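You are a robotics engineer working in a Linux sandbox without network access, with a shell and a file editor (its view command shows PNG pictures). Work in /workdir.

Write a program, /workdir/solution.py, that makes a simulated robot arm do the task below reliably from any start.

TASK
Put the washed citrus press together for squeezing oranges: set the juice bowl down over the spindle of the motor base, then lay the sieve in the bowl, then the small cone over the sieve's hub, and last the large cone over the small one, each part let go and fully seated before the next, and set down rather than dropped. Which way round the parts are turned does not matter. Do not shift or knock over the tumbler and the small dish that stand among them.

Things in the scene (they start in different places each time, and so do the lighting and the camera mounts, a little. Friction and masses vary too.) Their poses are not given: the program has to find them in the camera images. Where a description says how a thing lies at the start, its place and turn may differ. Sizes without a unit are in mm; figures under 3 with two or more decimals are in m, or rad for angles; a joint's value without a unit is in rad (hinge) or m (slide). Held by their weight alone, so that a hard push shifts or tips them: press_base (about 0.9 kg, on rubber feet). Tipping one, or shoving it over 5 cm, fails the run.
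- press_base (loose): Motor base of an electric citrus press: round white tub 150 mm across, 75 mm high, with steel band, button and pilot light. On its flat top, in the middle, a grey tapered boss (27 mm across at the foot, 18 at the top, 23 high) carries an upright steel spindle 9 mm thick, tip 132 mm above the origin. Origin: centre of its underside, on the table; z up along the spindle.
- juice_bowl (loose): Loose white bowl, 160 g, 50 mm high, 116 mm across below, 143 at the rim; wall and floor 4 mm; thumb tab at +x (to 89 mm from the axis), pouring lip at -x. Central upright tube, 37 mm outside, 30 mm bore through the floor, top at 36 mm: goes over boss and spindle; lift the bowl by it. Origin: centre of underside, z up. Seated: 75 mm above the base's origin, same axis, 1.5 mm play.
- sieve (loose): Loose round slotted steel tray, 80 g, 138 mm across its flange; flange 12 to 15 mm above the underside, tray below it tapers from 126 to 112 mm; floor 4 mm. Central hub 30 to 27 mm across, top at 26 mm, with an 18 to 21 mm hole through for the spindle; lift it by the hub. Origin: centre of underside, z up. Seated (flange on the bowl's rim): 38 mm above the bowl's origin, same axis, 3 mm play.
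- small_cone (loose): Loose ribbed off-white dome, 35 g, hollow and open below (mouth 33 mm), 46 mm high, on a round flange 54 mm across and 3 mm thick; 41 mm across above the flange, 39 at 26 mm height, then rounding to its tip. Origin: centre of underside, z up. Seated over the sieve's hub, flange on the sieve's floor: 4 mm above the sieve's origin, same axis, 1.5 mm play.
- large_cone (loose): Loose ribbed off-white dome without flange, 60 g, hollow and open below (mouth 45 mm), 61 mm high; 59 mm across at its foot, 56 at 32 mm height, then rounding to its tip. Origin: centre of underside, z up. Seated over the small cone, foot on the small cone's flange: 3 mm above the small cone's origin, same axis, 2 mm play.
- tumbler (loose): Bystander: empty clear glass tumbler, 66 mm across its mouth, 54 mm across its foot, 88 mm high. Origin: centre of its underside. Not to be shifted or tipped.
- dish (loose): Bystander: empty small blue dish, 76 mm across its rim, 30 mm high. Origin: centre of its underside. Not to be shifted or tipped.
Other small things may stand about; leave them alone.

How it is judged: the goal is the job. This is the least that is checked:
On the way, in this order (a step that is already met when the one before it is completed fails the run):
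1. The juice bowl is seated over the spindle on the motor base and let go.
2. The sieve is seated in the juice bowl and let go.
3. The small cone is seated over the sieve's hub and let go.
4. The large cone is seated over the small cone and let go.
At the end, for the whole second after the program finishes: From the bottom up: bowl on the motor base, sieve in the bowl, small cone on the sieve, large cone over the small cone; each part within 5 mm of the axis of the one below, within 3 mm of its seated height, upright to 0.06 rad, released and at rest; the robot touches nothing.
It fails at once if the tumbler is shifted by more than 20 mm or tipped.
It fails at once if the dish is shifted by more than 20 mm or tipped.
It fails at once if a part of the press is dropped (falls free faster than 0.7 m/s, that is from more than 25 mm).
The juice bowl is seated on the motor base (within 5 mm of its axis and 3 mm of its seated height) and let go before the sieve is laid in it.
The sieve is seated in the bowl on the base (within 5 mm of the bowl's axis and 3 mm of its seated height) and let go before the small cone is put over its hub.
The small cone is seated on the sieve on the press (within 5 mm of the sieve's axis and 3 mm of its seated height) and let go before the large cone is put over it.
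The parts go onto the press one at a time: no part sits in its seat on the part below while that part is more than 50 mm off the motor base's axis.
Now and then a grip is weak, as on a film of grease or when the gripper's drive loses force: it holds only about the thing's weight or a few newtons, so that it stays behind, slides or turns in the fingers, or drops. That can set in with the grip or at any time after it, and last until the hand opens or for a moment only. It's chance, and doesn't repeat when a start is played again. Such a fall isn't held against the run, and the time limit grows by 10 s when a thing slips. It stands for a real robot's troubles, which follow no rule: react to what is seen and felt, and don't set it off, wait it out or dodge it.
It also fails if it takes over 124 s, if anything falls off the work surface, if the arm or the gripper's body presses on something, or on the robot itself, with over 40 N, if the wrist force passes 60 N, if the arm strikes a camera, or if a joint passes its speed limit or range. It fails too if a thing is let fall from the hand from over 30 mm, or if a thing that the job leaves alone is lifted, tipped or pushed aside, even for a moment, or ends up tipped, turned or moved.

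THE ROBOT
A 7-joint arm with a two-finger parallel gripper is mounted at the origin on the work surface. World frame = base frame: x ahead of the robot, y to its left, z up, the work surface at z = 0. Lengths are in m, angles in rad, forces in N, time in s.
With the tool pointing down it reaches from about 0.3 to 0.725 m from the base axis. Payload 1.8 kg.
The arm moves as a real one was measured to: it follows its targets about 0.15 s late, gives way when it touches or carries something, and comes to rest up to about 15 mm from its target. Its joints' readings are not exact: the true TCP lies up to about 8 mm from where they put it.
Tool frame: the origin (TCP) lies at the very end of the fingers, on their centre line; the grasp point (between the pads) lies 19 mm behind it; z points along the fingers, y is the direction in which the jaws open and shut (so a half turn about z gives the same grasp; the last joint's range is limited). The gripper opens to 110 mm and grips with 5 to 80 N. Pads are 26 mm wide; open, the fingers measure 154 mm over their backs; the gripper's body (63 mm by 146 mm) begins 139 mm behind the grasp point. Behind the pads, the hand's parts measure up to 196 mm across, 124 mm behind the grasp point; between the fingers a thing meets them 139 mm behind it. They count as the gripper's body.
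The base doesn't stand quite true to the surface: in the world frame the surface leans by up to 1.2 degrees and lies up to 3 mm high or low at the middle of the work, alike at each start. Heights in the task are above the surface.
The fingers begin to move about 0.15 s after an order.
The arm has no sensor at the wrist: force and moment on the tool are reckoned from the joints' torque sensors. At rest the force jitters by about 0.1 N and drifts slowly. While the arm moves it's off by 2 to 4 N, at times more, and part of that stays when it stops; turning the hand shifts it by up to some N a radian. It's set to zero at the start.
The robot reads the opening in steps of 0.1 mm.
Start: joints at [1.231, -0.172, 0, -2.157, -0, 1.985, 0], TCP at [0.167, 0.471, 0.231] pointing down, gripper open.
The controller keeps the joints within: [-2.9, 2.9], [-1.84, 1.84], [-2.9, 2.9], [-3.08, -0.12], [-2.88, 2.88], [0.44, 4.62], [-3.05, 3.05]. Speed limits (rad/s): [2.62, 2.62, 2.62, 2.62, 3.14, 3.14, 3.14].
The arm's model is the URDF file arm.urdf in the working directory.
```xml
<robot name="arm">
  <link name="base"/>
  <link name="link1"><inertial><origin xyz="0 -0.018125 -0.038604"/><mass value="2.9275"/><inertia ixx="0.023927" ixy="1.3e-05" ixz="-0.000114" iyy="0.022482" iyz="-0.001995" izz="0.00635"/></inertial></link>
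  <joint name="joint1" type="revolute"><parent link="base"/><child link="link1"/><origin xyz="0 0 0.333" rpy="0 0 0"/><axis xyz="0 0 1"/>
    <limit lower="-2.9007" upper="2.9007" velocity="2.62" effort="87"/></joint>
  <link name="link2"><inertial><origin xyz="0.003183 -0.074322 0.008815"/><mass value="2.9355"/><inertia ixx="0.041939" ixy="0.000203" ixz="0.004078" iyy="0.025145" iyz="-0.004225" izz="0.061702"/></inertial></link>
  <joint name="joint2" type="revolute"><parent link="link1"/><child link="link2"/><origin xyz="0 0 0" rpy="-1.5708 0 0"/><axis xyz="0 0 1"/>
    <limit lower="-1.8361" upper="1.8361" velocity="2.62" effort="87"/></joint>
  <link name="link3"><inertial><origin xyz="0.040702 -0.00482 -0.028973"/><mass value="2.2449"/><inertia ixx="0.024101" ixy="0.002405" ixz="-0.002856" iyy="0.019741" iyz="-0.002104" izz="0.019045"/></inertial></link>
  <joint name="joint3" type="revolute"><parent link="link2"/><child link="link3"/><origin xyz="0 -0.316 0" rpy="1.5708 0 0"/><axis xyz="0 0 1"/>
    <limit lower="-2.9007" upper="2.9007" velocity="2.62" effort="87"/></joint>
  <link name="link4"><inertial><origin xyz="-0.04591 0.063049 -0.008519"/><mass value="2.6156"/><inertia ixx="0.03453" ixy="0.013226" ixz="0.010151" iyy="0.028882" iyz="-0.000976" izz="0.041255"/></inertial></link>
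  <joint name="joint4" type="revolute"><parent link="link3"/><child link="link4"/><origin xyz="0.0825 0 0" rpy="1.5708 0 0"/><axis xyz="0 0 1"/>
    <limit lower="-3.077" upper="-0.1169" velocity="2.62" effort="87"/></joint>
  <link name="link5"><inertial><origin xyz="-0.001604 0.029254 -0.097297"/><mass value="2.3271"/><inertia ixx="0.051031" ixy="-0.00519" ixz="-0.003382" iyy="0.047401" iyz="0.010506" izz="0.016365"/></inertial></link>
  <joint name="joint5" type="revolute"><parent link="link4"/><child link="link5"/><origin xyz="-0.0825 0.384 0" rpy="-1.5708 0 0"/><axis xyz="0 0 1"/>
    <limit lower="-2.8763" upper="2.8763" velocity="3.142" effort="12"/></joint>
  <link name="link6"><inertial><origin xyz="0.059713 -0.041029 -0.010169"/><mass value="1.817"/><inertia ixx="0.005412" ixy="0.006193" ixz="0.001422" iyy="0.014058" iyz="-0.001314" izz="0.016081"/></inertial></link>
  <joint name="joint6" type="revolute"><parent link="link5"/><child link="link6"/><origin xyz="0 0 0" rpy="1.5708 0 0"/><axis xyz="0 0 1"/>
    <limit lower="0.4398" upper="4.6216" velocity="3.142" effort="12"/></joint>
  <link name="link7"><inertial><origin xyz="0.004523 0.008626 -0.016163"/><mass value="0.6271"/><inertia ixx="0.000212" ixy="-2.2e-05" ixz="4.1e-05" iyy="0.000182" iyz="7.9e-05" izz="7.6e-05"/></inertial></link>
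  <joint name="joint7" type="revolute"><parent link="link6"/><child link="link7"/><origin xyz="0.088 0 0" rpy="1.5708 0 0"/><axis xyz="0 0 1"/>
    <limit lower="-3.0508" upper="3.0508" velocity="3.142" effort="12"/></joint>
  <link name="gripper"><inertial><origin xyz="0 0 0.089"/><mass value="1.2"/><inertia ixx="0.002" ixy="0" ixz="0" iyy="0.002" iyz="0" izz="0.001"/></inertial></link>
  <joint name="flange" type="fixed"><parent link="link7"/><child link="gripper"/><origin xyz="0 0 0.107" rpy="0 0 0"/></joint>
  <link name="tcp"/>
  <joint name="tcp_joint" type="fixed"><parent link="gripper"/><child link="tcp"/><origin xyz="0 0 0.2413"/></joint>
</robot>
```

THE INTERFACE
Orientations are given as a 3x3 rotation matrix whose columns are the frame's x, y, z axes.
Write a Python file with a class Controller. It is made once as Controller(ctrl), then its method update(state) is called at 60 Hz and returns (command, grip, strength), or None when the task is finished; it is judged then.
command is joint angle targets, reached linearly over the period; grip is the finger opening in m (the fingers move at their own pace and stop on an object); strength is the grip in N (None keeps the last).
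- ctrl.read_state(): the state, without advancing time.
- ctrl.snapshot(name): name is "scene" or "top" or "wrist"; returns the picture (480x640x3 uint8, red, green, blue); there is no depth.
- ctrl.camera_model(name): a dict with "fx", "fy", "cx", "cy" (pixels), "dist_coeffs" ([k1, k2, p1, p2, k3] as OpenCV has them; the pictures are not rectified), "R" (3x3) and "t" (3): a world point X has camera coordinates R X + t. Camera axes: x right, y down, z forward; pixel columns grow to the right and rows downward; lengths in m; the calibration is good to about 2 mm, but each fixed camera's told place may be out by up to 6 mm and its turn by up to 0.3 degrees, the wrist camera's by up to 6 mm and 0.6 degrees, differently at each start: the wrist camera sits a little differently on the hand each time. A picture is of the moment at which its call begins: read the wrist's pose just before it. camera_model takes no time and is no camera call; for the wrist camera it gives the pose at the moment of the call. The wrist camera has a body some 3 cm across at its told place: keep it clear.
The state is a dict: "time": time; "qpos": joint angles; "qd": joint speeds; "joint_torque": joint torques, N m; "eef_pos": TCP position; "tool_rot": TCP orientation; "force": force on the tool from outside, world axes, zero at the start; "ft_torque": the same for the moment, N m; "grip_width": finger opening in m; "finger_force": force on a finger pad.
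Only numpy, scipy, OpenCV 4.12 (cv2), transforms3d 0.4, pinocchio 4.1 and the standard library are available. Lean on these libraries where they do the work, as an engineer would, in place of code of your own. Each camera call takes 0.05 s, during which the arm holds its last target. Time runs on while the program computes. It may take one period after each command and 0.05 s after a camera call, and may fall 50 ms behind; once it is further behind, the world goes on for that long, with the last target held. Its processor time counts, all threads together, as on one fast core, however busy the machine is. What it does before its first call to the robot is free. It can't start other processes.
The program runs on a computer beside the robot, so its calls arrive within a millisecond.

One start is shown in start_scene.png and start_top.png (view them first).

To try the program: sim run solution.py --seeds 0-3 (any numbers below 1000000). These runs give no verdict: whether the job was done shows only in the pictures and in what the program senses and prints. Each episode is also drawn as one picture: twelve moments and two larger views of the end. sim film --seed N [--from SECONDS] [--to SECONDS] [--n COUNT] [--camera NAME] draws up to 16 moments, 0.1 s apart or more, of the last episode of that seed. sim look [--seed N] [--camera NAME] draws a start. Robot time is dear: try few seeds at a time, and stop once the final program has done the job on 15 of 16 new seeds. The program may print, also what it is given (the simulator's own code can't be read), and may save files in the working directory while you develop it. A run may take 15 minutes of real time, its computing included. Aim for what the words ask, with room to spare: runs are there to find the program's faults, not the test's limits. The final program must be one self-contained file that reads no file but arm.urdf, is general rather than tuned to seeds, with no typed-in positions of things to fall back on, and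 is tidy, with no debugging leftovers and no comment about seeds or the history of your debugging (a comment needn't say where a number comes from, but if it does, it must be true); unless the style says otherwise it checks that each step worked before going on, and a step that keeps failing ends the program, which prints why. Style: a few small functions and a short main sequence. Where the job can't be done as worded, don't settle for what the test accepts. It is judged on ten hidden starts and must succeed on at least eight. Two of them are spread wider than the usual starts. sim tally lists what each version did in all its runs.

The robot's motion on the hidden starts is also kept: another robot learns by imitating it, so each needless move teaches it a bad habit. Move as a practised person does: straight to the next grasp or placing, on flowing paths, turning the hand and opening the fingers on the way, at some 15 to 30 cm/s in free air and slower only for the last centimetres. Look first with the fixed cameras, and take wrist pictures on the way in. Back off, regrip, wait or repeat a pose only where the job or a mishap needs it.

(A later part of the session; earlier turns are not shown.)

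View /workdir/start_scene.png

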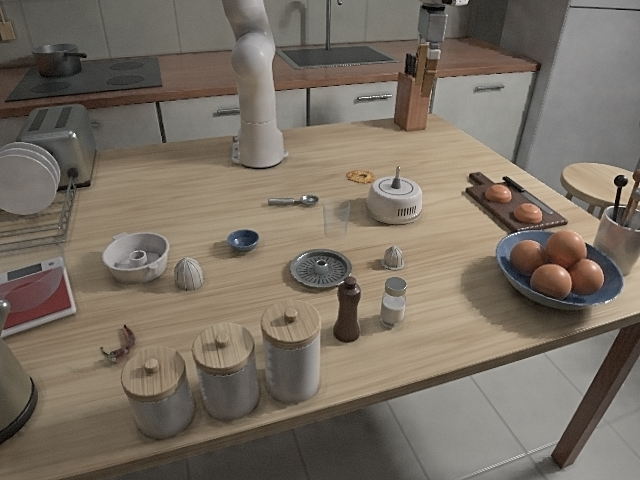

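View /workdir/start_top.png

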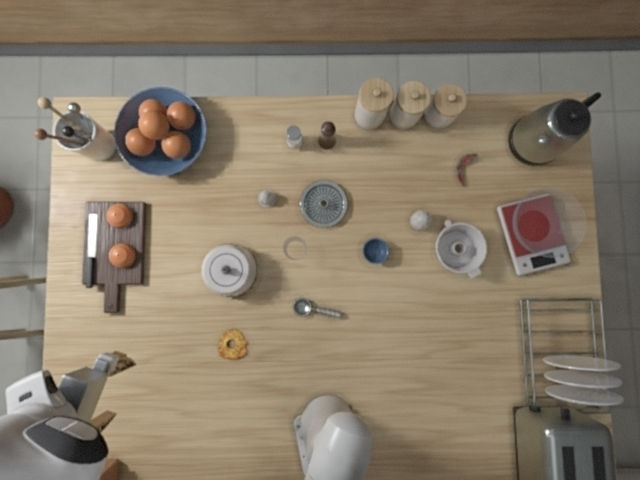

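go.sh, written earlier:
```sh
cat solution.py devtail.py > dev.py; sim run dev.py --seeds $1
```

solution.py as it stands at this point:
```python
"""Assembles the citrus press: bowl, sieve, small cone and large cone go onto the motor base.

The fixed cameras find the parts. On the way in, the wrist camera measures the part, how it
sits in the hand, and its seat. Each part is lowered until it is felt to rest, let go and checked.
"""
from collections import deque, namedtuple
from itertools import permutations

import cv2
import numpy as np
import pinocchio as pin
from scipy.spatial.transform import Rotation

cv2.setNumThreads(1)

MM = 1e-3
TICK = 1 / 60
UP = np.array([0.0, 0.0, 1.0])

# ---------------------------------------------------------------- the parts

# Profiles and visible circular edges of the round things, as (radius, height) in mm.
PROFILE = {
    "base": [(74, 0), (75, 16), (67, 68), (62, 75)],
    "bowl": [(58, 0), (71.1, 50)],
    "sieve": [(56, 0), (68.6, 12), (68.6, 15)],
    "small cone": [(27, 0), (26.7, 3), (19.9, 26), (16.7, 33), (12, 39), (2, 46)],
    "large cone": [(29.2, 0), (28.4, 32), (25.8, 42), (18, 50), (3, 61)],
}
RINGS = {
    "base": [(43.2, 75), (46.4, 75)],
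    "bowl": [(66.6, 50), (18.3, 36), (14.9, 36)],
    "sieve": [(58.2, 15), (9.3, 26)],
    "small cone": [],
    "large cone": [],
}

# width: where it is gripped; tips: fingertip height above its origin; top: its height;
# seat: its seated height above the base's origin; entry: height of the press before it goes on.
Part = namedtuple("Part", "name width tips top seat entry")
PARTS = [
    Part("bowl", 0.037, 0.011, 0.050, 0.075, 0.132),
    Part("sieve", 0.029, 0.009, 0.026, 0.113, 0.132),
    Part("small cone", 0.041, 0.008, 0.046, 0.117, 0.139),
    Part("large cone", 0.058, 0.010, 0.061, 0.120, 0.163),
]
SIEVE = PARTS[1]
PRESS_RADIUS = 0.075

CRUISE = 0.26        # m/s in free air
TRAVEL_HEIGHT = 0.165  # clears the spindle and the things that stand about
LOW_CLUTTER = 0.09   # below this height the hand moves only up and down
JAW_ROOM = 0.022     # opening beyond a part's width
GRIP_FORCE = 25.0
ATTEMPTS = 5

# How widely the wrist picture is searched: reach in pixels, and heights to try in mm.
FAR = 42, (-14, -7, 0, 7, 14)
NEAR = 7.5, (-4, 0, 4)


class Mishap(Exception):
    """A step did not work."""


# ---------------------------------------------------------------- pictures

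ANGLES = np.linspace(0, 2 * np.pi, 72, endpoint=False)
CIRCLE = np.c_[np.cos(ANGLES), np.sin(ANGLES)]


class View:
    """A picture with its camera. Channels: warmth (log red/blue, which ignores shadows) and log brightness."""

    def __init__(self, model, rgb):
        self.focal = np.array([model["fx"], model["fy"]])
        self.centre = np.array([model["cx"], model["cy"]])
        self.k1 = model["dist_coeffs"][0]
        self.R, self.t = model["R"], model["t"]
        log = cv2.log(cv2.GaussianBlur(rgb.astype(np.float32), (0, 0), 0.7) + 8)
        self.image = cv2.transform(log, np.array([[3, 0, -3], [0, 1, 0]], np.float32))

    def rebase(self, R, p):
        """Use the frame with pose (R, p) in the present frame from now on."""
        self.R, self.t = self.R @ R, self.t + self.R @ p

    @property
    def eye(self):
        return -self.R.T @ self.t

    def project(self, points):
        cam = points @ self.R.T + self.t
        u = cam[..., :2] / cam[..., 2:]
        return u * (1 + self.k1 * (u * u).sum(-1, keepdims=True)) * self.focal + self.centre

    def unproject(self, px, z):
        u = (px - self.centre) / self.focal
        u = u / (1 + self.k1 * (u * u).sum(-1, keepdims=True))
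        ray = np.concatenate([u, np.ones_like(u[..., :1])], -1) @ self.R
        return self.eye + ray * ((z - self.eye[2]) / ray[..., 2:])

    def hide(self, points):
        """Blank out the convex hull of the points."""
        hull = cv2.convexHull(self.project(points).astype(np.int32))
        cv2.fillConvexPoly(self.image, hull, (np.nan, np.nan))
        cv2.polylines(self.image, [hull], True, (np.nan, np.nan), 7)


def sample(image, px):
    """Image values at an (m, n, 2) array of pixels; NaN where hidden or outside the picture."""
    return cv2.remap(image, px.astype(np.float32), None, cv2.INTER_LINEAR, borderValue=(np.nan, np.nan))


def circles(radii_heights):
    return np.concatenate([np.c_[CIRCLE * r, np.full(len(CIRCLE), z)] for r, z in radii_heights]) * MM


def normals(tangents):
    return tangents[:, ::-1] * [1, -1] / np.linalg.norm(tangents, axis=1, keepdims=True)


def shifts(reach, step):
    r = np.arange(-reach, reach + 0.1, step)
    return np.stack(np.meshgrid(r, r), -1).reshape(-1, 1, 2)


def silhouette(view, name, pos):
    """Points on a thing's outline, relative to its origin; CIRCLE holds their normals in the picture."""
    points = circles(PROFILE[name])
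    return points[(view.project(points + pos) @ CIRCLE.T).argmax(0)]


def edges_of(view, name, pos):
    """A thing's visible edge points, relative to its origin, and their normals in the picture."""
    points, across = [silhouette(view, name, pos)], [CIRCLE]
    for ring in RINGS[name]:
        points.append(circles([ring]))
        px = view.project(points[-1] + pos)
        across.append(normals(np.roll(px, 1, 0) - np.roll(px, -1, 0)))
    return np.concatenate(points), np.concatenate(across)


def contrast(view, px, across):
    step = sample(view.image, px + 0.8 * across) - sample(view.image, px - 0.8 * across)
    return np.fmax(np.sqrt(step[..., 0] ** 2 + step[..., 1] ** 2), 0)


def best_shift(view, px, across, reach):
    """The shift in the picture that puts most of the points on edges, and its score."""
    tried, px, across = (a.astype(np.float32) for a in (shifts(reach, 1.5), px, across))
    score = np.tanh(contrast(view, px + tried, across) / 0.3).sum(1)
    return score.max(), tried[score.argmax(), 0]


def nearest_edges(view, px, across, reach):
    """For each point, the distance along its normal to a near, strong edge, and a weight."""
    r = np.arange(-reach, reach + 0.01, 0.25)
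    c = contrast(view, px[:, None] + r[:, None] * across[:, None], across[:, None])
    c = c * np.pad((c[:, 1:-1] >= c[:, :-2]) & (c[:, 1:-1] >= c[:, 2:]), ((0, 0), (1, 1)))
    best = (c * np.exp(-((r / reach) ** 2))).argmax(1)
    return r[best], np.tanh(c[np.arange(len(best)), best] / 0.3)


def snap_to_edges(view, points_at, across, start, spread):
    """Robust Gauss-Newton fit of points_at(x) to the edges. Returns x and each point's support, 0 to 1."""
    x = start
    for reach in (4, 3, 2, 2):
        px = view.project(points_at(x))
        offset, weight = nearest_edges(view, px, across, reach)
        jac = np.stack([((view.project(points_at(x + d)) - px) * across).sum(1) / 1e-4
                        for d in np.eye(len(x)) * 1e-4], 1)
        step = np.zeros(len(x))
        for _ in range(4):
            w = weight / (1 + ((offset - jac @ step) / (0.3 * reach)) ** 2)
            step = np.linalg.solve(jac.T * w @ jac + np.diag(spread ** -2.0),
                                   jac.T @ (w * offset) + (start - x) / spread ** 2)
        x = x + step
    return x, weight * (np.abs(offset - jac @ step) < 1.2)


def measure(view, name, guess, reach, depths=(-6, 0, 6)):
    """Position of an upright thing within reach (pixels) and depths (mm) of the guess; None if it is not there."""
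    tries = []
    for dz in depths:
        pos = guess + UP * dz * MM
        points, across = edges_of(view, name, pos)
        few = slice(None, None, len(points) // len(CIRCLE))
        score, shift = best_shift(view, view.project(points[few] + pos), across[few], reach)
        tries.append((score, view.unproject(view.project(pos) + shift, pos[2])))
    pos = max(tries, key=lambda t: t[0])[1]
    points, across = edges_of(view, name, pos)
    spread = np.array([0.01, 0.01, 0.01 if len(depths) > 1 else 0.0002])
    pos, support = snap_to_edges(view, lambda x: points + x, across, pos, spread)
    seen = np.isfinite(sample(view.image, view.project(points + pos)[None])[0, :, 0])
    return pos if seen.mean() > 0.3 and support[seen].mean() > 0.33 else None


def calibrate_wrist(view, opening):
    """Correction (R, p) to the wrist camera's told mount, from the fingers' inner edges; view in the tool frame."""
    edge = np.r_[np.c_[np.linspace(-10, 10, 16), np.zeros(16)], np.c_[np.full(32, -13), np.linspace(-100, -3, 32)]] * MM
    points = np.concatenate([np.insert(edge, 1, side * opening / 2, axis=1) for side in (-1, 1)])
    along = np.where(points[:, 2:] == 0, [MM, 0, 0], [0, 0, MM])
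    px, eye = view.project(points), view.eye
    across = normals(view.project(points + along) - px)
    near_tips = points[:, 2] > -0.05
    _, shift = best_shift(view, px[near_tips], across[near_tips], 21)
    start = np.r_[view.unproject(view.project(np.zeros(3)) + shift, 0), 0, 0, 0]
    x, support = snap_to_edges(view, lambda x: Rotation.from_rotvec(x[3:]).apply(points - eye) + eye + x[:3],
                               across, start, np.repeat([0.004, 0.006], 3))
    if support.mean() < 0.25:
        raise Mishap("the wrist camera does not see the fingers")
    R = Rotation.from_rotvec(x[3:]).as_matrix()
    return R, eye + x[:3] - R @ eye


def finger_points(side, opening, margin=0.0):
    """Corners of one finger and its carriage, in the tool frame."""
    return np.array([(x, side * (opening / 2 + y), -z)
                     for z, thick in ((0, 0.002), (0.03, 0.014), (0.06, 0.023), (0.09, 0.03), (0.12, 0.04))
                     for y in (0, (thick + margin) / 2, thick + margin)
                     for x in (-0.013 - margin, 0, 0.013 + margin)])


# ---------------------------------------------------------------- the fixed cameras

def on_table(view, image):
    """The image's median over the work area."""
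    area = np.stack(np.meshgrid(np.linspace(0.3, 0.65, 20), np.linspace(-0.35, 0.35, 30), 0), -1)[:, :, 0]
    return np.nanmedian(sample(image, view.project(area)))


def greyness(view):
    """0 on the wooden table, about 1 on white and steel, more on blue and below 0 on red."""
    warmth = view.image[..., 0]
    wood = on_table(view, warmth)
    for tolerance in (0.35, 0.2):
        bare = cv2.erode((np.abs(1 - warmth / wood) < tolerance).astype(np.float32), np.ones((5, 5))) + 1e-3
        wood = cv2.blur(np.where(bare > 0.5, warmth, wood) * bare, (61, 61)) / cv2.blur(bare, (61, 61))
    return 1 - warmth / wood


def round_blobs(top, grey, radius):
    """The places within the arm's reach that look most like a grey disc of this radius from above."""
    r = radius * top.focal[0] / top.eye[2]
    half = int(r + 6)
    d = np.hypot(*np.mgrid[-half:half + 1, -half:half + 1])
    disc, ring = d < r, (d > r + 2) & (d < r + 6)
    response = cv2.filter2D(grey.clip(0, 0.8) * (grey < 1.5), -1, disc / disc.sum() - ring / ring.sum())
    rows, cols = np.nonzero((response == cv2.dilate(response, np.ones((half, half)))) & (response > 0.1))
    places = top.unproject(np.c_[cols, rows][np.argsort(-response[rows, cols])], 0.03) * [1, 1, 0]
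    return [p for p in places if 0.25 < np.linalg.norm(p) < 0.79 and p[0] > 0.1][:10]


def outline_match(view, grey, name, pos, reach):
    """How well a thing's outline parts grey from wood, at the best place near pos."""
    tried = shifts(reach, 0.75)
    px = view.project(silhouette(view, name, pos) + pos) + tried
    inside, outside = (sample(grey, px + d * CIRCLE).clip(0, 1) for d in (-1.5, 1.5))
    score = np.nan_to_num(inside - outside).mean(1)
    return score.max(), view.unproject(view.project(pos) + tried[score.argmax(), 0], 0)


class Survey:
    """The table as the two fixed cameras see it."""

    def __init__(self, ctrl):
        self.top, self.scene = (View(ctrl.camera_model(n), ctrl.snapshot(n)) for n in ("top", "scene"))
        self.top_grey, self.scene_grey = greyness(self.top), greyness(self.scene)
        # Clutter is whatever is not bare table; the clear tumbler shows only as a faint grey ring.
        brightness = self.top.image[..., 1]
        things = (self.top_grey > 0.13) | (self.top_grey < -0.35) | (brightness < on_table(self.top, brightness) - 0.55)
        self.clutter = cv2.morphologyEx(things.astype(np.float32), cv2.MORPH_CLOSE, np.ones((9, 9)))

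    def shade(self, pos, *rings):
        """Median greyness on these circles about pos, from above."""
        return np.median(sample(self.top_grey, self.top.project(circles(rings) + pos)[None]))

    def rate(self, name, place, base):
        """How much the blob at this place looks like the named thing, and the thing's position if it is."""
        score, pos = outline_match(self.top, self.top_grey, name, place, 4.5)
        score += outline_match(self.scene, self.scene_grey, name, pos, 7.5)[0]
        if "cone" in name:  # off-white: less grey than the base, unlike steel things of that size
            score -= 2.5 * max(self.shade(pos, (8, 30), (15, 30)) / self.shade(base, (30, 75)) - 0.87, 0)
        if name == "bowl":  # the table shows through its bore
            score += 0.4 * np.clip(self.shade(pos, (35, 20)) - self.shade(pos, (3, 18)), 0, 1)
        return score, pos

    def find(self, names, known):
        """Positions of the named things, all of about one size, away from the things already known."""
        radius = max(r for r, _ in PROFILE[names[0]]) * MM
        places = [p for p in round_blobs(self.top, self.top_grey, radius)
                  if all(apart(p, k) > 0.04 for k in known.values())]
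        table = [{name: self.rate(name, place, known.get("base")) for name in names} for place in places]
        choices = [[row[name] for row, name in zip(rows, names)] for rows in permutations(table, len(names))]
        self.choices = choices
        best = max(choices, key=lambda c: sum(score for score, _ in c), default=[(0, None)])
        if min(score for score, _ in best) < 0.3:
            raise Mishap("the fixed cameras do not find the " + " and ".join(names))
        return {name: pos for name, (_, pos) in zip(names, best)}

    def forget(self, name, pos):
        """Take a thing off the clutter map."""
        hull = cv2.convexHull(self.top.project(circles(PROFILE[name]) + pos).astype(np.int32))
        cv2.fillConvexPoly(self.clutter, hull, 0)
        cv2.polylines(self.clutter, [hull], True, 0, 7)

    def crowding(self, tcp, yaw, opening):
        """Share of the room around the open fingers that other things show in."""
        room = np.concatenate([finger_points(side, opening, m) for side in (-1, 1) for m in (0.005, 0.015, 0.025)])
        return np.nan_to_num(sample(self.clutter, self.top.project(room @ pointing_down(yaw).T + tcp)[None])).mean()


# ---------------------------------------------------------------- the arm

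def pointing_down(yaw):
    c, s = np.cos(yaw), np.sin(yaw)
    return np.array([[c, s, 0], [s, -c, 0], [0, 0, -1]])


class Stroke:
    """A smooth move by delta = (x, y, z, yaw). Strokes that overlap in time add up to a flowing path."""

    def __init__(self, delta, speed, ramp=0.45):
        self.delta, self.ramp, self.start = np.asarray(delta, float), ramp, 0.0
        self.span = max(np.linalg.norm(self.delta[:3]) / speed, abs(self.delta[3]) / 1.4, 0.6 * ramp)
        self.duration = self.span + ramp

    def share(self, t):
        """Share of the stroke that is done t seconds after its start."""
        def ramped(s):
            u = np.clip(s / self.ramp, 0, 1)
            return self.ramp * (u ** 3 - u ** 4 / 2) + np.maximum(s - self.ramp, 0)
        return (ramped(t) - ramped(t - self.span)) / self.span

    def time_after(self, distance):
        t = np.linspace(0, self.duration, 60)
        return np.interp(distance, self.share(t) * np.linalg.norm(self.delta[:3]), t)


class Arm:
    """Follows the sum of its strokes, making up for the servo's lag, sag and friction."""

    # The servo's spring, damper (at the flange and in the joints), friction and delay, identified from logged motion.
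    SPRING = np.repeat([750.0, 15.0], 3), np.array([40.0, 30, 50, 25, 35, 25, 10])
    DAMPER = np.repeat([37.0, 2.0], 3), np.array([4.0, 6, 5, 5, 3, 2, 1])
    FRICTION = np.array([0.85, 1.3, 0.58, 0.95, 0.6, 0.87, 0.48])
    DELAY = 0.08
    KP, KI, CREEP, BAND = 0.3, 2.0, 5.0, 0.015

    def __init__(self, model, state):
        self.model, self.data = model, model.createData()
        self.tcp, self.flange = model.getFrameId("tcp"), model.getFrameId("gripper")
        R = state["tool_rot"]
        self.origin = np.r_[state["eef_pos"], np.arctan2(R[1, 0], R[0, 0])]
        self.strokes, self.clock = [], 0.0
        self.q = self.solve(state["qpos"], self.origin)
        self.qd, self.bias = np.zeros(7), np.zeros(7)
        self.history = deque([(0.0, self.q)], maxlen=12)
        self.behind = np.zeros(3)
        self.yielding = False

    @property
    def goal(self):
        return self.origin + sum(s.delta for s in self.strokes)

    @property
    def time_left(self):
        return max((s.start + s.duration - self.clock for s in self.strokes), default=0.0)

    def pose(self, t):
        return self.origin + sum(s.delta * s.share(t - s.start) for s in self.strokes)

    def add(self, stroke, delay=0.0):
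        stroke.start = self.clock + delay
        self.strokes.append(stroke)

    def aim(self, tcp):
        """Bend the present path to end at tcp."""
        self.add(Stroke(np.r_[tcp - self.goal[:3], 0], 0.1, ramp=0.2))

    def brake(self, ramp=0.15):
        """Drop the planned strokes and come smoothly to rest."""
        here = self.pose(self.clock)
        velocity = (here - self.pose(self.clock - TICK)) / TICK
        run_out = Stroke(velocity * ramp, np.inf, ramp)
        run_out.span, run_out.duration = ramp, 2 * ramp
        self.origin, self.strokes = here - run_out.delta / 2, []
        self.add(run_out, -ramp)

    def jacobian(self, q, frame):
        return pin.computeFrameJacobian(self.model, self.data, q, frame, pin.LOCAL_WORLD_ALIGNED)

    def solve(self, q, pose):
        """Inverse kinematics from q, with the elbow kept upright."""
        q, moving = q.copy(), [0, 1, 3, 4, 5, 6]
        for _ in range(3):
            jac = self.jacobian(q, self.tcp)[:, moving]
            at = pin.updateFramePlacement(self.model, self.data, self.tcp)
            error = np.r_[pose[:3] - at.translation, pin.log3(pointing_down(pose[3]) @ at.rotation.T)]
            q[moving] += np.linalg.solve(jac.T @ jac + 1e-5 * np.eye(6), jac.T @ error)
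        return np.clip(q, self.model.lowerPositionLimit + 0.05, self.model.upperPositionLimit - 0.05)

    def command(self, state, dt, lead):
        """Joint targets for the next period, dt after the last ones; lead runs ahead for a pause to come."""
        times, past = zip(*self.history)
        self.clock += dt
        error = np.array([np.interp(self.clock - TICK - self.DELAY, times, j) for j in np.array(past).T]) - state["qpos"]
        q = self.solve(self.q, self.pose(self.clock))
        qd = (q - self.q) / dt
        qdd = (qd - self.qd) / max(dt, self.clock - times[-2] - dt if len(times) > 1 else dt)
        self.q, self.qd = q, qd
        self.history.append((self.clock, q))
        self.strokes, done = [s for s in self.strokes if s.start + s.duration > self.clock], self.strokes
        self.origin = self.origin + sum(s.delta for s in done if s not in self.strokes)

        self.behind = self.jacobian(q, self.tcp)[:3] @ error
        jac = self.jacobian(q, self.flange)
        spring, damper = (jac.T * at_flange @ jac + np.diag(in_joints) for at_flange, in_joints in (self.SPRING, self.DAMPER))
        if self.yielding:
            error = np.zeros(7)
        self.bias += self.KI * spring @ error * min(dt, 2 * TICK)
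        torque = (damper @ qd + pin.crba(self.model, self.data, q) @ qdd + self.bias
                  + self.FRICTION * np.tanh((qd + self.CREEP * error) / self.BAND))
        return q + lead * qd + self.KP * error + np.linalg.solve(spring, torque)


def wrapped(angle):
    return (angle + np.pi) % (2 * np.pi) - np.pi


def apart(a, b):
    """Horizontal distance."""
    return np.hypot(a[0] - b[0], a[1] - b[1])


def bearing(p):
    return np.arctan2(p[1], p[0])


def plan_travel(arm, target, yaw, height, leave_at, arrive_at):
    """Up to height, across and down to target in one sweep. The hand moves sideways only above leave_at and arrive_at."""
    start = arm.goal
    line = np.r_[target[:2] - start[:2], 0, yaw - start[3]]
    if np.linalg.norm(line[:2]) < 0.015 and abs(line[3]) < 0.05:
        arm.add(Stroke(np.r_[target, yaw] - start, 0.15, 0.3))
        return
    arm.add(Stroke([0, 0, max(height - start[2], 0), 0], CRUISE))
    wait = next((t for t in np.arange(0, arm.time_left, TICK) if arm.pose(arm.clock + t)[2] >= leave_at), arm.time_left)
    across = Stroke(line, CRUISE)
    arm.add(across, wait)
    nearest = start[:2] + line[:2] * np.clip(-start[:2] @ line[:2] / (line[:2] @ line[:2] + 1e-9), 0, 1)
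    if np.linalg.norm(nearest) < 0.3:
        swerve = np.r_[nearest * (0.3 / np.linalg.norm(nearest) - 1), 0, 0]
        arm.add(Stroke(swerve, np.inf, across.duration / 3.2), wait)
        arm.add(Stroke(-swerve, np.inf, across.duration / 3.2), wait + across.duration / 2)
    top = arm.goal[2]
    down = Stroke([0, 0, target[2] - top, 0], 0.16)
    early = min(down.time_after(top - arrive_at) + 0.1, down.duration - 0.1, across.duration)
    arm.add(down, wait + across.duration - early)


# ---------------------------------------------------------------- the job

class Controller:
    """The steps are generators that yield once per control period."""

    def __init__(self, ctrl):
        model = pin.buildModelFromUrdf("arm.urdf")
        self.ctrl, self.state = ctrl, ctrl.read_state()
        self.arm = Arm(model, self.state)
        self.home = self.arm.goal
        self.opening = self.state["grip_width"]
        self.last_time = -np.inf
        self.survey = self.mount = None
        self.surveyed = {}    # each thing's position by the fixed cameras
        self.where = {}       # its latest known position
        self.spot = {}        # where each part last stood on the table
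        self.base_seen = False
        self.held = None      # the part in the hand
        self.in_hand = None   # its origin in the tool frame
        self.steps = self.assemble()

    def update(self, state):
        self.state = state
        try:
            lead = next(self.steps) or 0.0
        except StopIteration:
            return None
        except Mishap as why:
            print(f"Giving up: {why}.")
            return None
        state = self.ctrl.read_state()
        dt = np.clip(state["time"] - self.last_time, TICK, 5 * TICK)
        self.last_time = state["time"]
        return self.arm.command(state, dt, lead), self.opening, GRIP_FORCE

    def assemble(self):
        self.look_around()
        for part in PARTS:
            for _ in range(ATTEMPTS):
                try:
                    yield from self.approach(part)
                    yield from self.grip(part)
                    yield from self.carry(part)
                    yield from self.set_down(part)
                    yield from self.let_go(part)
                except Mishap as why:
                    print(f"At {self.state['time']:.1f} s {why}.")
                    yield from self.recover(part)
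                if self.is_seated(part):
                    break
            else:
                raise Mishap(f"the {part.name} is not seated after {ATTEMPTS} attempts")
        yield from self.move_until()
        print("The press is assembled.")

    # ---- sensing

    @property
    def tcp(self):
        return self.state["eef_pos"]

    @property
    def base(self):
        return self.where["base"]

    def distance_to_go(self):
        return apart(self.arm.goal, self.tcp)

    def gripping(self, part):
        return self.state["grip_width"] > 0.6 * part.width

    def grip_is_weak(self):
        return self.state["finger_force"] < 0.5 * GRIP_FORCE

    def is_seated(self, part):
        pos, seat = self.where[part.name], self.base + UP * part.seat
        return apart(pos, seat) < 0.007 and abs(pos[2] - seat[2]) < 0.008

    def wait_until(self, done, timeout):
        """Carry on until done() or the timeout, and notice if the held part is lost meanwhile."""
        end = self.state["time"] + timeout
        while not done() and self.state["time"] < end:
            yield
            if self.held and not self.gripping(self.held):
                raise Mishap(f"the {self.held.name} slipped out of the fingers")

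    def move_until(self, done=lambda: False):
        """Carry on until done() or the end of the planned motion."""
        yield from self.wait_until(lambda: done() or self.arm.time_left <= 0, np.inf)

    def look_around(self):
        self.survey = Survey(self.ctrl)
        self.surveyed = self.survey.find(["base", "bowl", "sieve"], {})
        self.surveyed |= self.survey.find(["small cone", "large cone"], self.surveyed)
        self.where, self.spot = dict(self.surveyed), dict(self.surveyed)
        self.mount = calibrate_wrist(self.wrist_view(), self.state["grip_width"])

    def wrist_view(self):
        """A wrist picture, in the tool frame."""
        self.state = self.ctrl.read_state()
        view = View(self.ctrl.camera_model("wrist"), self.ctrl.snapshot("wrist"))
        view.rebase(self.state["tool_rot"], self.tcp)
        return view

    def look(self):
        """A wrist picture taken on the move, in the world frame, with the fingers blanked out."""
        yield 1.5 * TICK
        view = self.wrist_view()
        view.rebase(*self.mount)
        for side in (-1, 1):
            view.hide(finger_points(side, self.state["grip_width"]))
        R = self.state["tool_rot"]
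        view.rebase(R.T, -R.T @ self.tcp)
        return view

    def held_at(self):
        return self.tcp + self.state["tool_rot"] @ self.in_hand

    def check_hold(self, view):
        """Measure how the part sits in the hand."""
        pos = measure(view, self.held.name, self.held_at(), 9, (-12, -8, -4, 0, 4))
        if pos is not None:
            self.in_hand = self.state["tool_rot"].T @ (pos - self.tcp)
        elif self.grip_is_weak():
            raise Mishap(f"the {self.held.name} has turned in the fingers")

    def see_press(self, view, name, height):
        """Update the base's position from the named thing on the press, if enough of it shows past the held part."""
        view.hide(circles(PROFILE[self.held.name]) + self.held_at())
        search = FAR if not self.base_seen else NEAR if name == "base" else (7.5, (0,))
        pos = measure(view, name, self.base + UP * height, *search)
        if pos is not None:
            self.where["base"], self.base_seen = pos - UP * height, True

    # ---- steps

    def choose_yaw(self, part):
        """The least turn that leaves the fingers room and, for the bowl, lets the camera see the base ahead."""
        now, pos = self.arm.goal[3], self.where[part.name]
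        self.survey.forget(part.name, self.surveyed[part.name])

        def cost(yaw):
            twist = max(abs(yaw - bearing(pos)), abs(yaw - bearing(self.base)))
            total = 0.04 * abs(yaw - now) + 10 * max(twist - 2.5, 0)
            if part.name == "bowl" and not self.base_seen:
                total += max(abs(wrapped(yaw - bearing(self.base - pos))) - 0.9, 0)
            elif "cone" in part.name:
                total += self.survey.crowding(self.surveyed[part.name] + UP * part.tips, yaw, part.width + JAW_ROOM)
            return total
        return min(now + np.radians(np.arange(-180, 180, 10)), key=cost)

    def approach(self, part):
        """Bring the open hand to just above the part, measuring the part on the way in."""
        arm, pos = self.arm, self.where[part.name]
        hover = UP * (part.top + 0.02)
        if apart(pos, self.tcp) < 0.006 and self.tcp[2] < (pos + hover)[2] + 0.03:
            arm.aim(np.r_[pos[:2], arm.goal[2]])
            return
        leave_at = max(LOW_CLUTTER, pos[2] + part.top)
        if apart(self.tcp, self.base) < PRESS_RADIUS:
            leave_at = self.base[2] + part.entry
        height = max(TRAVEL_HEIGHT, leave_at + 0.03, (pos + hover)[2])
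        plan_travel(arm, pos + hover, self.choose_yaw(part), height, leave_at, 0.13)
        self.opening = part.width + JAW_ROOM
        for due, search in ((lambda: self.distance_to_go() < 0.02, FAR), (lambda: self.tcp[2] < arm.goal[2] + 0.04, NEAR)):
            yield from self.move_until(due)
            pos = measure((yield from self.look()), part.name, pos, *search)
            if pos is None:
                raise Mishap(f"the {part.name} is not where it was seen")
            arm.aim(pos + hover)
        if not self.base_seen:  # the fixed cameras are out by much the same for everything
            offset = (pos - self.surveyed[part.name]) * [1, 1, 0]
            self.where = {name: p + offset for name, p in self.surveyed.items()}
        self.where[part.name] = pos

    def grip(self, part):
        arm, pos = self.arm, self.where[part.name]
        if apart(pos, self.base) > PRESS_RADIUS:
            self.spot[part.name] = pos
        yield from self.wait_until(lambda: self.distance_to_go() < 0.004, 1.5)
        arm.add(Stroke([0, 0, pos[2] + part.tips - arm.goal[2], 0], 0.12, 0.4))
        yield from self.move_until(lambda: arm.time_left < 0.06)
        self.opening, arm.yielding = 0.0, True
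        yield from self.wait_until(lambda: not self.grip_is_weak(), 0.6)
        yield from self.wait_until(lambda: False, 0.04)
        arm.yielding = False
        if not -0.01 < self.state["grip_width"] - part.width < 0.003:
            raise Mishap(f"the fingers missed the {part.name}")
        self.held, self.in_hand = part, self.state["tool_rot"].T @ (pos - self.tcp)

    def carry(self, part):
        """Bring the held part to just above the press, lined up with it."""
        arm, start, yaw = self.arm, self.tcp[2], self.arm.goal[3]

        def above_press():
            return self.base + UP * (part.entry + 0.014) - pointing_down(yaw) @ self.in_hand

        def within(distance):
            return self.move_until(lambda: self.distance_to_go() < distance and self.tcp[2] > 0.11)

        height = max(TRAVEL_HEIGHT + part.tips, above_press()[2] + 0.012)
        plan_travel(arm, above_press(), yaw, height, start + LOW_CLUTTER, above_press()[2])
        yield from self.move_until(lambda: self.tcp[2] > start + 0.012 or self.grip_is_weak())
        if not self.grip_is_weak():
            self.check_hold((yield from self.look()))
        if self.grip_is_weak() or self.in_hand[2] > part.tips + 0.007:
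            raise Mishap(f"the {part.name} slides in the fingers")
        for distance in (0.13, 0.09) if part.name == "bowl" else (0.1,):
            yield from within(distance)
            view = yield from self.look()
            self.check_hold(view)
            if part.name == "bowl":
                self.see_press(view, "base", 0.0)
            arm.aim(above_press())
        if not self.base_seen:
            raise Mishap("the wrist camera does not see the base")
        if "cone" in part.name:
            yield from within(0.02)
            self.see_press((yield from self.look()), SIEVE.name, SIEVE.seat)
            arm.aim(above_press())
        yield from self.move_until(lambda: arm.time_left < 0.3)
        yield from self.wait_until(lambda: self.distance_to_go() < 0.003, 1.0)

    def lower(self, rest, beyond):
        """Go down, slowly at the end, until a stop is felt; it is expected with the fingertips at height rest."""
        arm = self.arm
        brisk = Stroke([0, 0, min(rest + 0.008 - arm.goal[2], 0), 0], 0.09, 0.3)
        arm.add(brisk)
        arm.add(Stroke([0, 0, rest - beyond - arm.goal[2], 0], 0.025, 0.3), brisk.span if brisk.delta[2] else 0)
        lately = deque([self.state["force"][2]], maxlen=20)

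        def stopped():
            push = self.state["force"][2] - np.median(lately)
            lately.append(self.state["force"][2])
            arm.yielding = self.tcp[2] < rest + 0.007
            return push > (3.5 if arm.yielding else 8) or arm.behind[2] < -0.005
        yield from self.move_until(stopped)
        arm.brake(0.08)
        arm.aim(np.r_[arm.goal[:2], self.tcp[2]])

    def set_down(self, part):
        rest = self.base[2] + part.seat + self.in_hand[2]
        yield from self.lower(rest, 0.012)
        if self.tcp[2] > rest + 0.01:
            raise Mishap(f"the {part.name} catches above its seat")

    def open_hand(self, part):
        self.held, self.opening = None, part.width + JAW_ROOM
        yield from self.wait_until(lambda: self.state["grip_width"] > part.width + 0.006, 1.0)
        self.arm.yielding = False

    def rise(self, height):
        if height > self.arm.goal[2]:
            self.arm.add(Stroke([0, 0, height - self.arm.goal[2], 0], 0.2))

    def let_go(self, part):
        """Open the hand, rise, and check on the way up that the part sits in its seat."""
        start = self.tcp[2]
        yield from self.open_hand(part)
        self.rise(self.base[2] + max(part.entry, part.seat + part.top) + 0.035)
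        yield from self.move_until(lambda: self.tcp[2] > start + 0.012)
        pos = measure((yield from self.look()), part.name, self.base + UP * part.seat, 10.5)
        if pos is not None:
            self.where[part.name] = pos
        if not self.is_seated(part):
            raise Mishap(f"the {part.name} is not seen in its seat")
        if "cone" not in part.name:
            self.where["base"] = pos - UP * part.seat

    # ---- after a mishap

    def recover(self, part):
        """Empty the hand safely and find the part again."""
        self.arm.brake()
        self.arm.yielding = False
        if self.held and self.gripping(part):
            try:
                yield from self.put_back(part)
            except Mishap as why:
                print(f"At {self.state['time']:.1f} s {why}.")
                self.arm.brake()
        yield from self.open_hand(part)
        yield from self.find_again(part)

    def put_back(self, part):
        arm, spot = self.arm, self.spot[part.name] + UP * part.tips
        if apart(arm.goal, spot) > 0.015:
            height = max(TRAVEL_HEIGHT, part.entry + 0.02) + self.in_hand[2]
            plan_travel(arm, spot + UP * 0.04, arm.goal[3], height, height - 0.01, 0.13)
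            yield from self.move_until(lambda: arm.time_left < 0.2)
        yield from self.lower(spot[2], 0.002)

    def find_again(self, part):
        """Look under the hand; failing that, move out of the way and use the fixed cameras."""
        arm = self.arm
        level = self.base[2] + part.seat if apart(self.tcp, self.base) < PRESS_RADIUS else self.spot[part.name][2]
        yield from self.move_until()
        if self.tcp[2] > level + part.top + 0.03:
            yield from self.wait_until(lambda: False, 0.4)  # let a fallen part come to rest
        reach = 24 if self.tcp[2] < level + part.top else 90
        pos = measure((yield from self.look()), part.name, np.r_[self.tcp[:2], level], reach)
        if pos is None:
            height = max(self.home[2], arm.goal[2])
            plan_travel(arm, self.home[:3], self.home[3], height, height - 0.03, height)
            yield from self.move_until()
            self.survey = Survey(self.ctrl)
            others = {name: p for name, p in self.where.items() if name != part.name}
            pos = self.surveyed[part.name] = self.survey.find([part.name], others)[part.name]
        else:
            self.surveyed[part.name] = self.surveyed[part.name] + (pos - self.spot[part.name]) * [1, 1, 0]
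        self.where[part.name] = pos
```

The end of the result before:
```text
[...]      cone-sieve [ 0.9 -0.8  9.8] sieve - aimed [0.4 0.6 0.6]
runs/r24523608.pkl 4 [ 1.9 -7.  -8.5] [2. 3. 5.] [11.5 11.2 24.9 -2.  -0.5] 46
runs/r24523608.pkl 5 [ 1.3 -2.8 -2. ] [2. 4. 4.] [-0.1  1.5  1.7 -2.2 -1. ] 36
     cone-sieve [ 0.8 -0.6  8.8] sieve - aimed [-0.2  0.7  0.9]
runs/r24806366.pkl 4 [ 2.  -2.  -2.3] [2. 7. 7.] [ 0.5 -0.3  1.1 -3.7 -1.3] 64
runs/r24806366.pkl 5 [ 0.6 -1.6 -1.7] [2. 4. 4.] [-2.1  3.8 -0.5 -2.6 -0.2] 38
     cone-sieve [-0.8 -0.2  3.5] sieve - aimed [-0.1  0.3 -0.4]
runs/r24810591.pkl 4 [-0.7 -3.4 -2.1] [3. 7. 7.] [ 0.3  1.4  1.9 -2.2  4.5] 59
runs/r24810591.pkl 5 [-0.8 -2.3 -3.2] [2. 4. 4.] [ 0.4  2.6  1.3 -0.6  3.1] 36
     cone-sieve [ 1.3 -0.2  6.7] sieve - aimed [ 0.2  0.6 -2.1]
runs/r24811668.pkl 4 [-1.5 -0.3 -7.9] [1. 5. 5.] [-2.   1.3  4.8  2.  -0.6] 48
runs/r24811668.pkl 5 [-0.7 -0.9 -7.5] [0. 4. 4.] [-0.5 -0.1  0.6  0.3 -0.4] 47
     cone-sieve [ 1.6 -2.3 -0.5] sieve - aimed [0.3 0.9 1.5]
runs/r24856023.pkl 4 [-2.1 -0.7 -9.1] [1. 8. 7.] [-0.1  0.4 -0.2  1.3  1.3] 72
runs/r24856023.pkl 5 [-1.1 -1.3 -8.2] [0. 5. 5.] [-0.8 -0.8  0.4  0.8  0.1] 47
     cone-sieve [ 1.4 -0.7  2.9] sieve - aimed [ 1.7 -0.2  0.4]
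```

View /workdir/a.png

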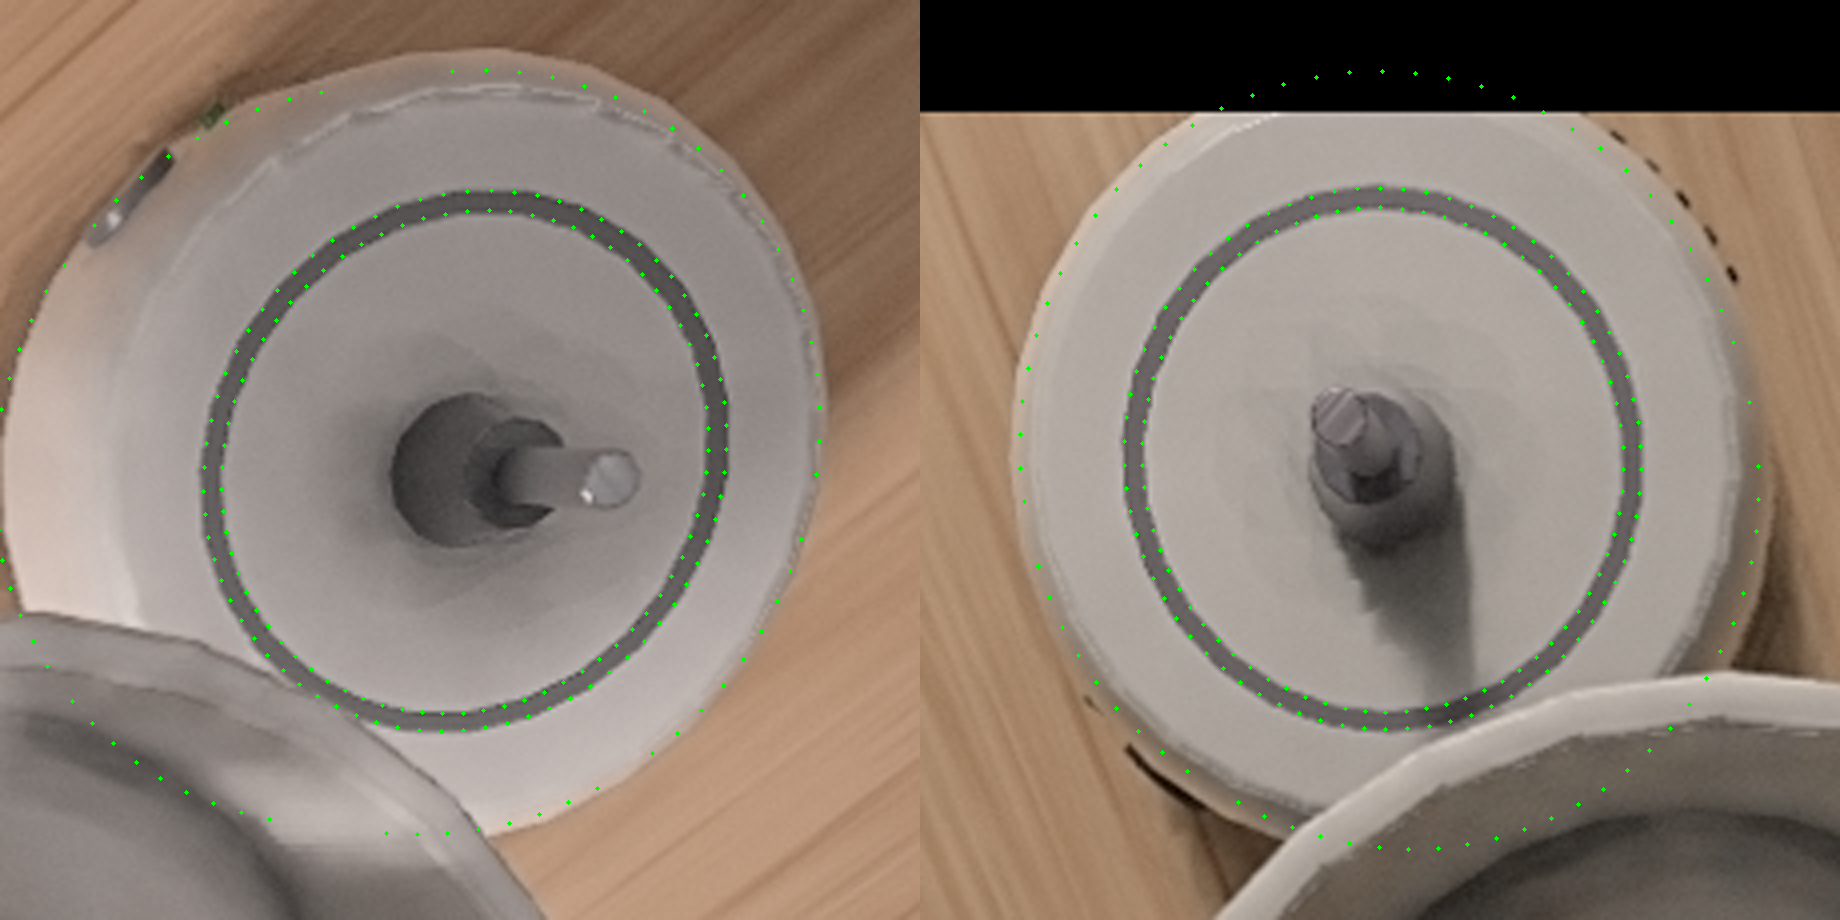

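```bash
cd /workdir; cat > t17.py <<'E'
import pickle,glob,numpy as np,sys
np.set_printoptions(precision=1,suppress=True,linewidth=170)
for f in sys.argv[1:]:
    L=pickle.load(open(f,'rb')); lg=L['log']; o=[]
    for i in range(1,len(lg)):
        if lg[i][4]=='carry'!=lg[i-1][4]:
            j=i
            while j<len(lg) and lg[j][4]=='carry': j+=1
            w=np.array([l[0]['grip_width'] for l in lg[i:j]])*1e3; F=np.array([l[0]['finger_force'] for l in lg[i:j]])
            o.append('w%.1f(%.1f,%.1f) f%.1f(%.1f,%.1f)'%(w[0],w.min()-w[0],w.max()-w[0],F[0],F.min()-F[0],F.max()-F[0]))
    print(f[5:],' | '.join(o))
E
python t17.py runs/*
```

```text
r24173666.pkl w33.9(0.0,0.0) f25.0(-0.0,0.0) | w25.5(0.0,0.0) f24.9(-0.0,0.0) | w36.6(-3.2,0.4) f24.9(-18.3,1.3)
r24507595.pkl w34.0(-0.4,1.2) f25.0(-22.0,0.0) | w33.2(0.0,0.0) f25.0(-0.0,0.0) | w33.2(0.0,0.0) f25.0(-0.0,0.0) | w33.2(0.0,0.0) f25.0(-0.0,0.0)
r24512381.pkl w33.9(0.0,0.0) f25.0(-0.0,0.0) | w25.5(0.0,0.0) f24.9(-0.0,0.0) | w37.0(0.0,0.0) f24.9(-0.0,0.0) | w36.8(0.0,0.0) f24.9(-0.0,0.0) | w55.2(0.0,0.0) f25.0(-0.0,0.0)
r24523608.pkl w34.6(0.0,0.0) f25.0(-0.0,0.0) | w25.7(0.0,0.0) f24.9(-0.0,0.0) | w37.8(0.0,0.0) f24.9(-0.0,0.0) | w55.7(-2.7,0.4) f24.9(-18.1,0.0) | w52.8(0.0,0.0) f24.8(-0.0,0.0)
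r24806366.pkl w34.8(0.0,0.0) f25.0(-0.0,0.0) | w25.3(0.0,0.0) f24.9(-0.0,0.0) | w37.0(0.0,0.0) f25.0(-0.0,0.0) | w54.7(0.0,0.0) f24.9(-0.0,0.0)
r24810591.pkl w35.0(0.0,0.0) f25.0(-0.0,0.0) | w25.5(0.0,0.0) f25.0(-0.0,0.0) | w37.8(0.0,0.0) f25.1(-0.0,0.0) | w56.0(0.0,0.0) f24.9(-0.0,0.0)
r24811668.pkl w34.0(0.0,0.0) f25.0(-0.0,0.0) | w25.4(0.0,0.0) f24.9(-0.0,0.0) | w36.6(0.0,0.0) f29.7(-0.0,0.0) | w53.9(0.0,0.0) f24.8(-0.0,0.0)
r24856023.pkl w34.8(0.0,0.0) f25.0(-0.0,0.0) | w25.7(0.0,0.0) f24.9(-0.0,0.0) | w36.7(0.0,0.0) f25.8(-0.0,0.0) | w54.4(-2.3,0.0) f24.6(-3.7,2.0) | w53.9(0.0,0.0) f24.9(-0.0,0.0)
```

```bash
cd /workdir; python - <<'E'
s=open('solution.py').read()
def rep(a,b):
    global s
    assert a in s,a
    s=s.replace(a,b)
rep("[(74, 0), (75, 16), (67, 68), (62, 75)]","[(74, 0), (75, 16), (71.5, 50), (67, 69), (62, 75)]")
rep("[(43.2, 75), (46.4, 75)]","[(42.5, 75), (45.7, 75)]")
a=s.index("def measure("); b=s.index("    points, across = edges_of(view, name, pos)\n    spread")
s=s[:a]+'''def search(view, name, guess, reach, depths, stride=1):
    """The position within reach (pixels) and depths (mm) of the guess that best fits the edges."""
    tries = []
    for dz in depths:
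        pos = guess + UP * dz * MM
        points, across = edges_of(view, name, pos)
        score, shift = best_shift(view, view.project(points[::stride] + pos), across[::stride], reach)
        tries.append((score, view.unproject(view.project(pos) + shift, pos[2])))
    return max(tries, key=lambda t: t[0])[1]


def measure(view, name, guess, reach, depths=(-6, -3, 0, 3, 6)):
    """Position of an upright thing near the guess, or None if it is not there. With one depth its height is kept."""
    if reach > 12:
        guess = search(view, name, guess, reach, depths, stride=1 + len(RINGS[name]))
        reach, depths = NEAR
    pos = search(view, name, guess, reach, depths)
'''+s[b:]
rep("NEAR = 7.5, (-4, 0, 4)","NEAR = 7.5, (-7, -3.5, 0, 3.5, 7)")
rep("search = FAR if","window = FAR if"); rep("self.base + UP * height, *search)","self.base + UP * height, *window)")
rep("for due, search in","for due, window in"); rep("part.name, pos, *search)","part.name, pos, *window)")
rep('''        things = (self.top_grey > 0.13) | (self.top_grey < -0.35) | (brightness < on_table(self.top, brightness) - 0.55)
        self.clutter = cv2.morphologyEx(things.astype(np.float32), cv2.MORPH_CLOSE, np.ones((9, 9)))
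''','''        dark = brightness < on_table(self.top, brightness) - 0.55
        self.clutter = ((self.top_grey > 0.12) | (self.top_grey < -0.35) | dark).astype(np.uint8)
''')
rep('''    def crowding(self, tcp, yaw, opening):
        """Share of the room around the open fingers that other things show in."""
        room = np.concatenate([finger_points(side, opening, m) for side in (-1, 1) for m in (0.005, 0.015, 0.025)])
        return np.nan_to_num(sample(self.clutter, self.top.project(room @ pointing_down(yaw).T + tcp)[None])).mean()
''','''    def crowding(self, tcp, yaws, opening):
        """For each yaw, the share of the room around the open fingers that other things show in."""
        solid = cv2.morphologyEx(self.clutter, cv2.MORPH_CLOSE, cv2.getStructuringElement(cv2.MORPH_ELLIPSE, (21, 21)))
        room = np.concatenate([finger_points(side, opening, m) for side in (-1, 1) for m in (0.005, 0.015, 0.025)])
        px = self.top.project(np.stack([room @ pointing_down(yaw).T + tcp for yaw in yaws]))
        return np.nan_to_num(sample(solid.astype(np.float32), px)).mean(1)
''')
a=s.index("        def cost(yaw):"); b=s.index("    def approach")
s=s[:a]+'''        yaws = now + np.radians(np.arange(-180, 180, 10))
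        twist = np.maximum(abs(yaws - bearing(pos)), abs(yaws - bearing(self.base)))
        cost = 0.04 * abs(yaws - now) + 10 * np.maximum(twist - 2.5, 0)
        if not self.base_seen:
            cost += np.maximum(abs(wrapped(yaws - bearing(self.base - pos))) - 0.9, 0)
        if "cone" in part.name:
            cost += self.survey.crowding(self.surveyed[part.name] + UP * part.tips, yaws, part.width + JAW_ROOM)
        return yaws[cost.argmin()]

'''+s[b:]
rep("self.surveyed[part.name])\n\n        yaws","self.surveyed[part.name])\n        yaws")
rep('''    def grip_is_weak(self):
        return self.state["finger_force"] < 0.5 * GRIP_FORCE
''','''    def grip_is_firm(self):
        return self.state["finger_force"] > 0.85 * GRIP_FORCE

    def grip_gives(self):
        return not self.grip_is_firm() or abs(self.state["grip_width"] - self.gripped_width) > 0.0005
''')
rep("lambda: not self.grip_is_weak(), 0.6)","self.grip_is_firm, 0.6)")
rep("self.grip_is_weak()","self.grip_gives()")
rep('''        self.held, self.in_hand = part, self.state["tool_rot"].T @ (pos - self.tcp)
''','''        self.held, self.gripped_width = part, self.state["grip_width"]
        self.in_hand = self.state["tool_rot"].T @ (pos - self.tcp)
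''')
rep('''        self.steps = self.assemble()
''','''        self.gripped_width = None
        self.steps = self.assemble()
''')
rep("abs(pos[2] - seat[2]) < 0.008","abs(pos[2] - seat[2]) < 0.01")
rep('''        if "cone" not in part.name:
            self.where["base"] = pos - UP * part.seat
''','')
rep('''attempts")
        yield from self.move_until()
''','''attempts")
            if "cone" not in part.name:  # the wide parts give the best measure of the press
                self.where["base"] = self.where[part.name] - UP * part.seat
        self.rise_clear(PARTS[-1])
        yield from self.move_until()
''')
rep('''    def rise(self, height):
        if height > self.arm.goal[2]:
''','''    def rise_clear(self, part):
        height = self.base[2] + max(part.entry, part.seat + part.top) + 0.035
        if height > self.arm.goal[2] + 0.005:
''')
rep("self.rise(self.base[2] + max(part.entry, part.seat + part.top) + 0.035)","self.rise_clear(part)")
rep('''        if apart(pos, self.tcp) < 0.006 and self.tcp[2] < (pos + hover)[2] + 0.03:
''','''        if apart(pos, self.tcp) < 0.02 and self.tcp[2] < (pos + hover)[2] + 0.03:
''')
rep('''        rest = self.base[2] + part.seat + self.in_hand[2]
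        yield from self.lower(rest, 0.012)
        if self.tcp[2] > rest + 0.01:
''','''        seat = self.base[2] + part.seat
        yield from self.lower(seat + self.in_hand[2], 0.012)
        if self.held_at()[2] > seat + 0.01:
            self.check_hold((yield from self.look()))
        if self.held_at()[2] > seat + 0.01:
''')
rep("9, (-12, -8, -4, 0, 4))","10.5, (-16, -12, -8, -4, 0, 4))")
a=s.index("        self.arm.brake()\n        self.arm.yielding = False"); b=s.index("        yield from self.open_hand(part)\n        yield from self.find_again")
s=s[:a]+'''        self.arm.yielding = False
        self.arm.brake(0.25)
        try:
            yield from self.move_until()
            if self.held:
                yield from self.put_back(part)
        except Mishap:  # the part has left the fingers
            self.arm.brake(0.25)
'''+s[b:]
rep("def brake(self, ramp=0.15)","def brake(self, ramp)")
rep("        yield from self.move_until()\n        if self.tcp[2] > level + part.top + 0.03:","        yield from self.move_until()\n        if self.tcp[2] > level + part.top + 0.04:")
rep("reach = 24 if self.tcp[2] < level + part.top else 90","reach = 30 if self.tcp[2] < level + part.top + 0.04 else 90")
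rep("np.r_[self.tcp[:2], level], reach)","np.r_[self.tcp[:2], level], reach, (-6, 0, 6))")
open('solution.py','w').write(s)
E
sh go.sh 6-11
```

```text
seed 6: ran (41.08 s, 0.07 s of it while the program computed)
  peaks (forces smoothed over 0.04 s; joint_speed as a share of its limit): {'wrist_N': 5.02, 'joint_speed': 0.34}
  printed:
    At 23.8 s the small cone slides in the fingers.
    The press is assembled.
    runs/r25080634.pkl
seed 7: ran (29.03 s, 0.12 s of it while the program computed)
  peaks (forces smoothed over 0.04 s; joint_speed as a share of its limit): {'wrist_N': 5.8, 'joint_speed': 0.29}
  printed:
    The press is assembled.
    runs/r25053429.pkl
seed 8: ran (30.82 s, 0.12 s of it while the program computed)
  peaks (forces smoothed over 0.04 s; joint_speed as a share of its limit): {'wrist_N': 8.58, 'joint_speed': 0.5}
  printed:
    The press is assembled.
    runs/r25067069.pkl
seed 9: ran (30.97 s, 0.07 s of it while the program computed)
  peaks (forces smoothed over 0.04 s; joint_speed as a share of its limit): {'wrist_N': 6.13, 'joint_speed': 0.27}
  printed:
    The press is assembled.
    runs/r25069570.pkl
seed 10: ran (29.85 s, 0.07 s of it while the program computed)
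  peaks (forces smoothed over 0.04 s; joint_speed as a share of its limit): {'wrist_N': 5.04, 'joint_speed': 0.29}
  printed:
    The press is assembled.
    runs/r25121179.pkl
seed 11: ran (30.44 s, 0.06 s of it while the program computed)
  peaks (forces smoothed over 0.04 s; joint_speed as a share of its limit): {'wrist_N': 5.41, 'joint_speed': 0.37}
  printed:
    The press is assembled.
    runs/r25140806.pkl
seed 6 drawn, picture: /workdir/pics/film_55_6.png
seed 7 drawn, picture: /workdir/pics/film_55_7.png
seed 8 drawn, picture: /workdir/pics/film_55_8.png
seed 9 drawn, picture: /workdir/pics/film_55_9.png
seed 10 drawn, picture: /workdir/pics/film_55_10.png
seed 11 drawn, picture: /workdir/pics/film_55_11.png
6 run
```

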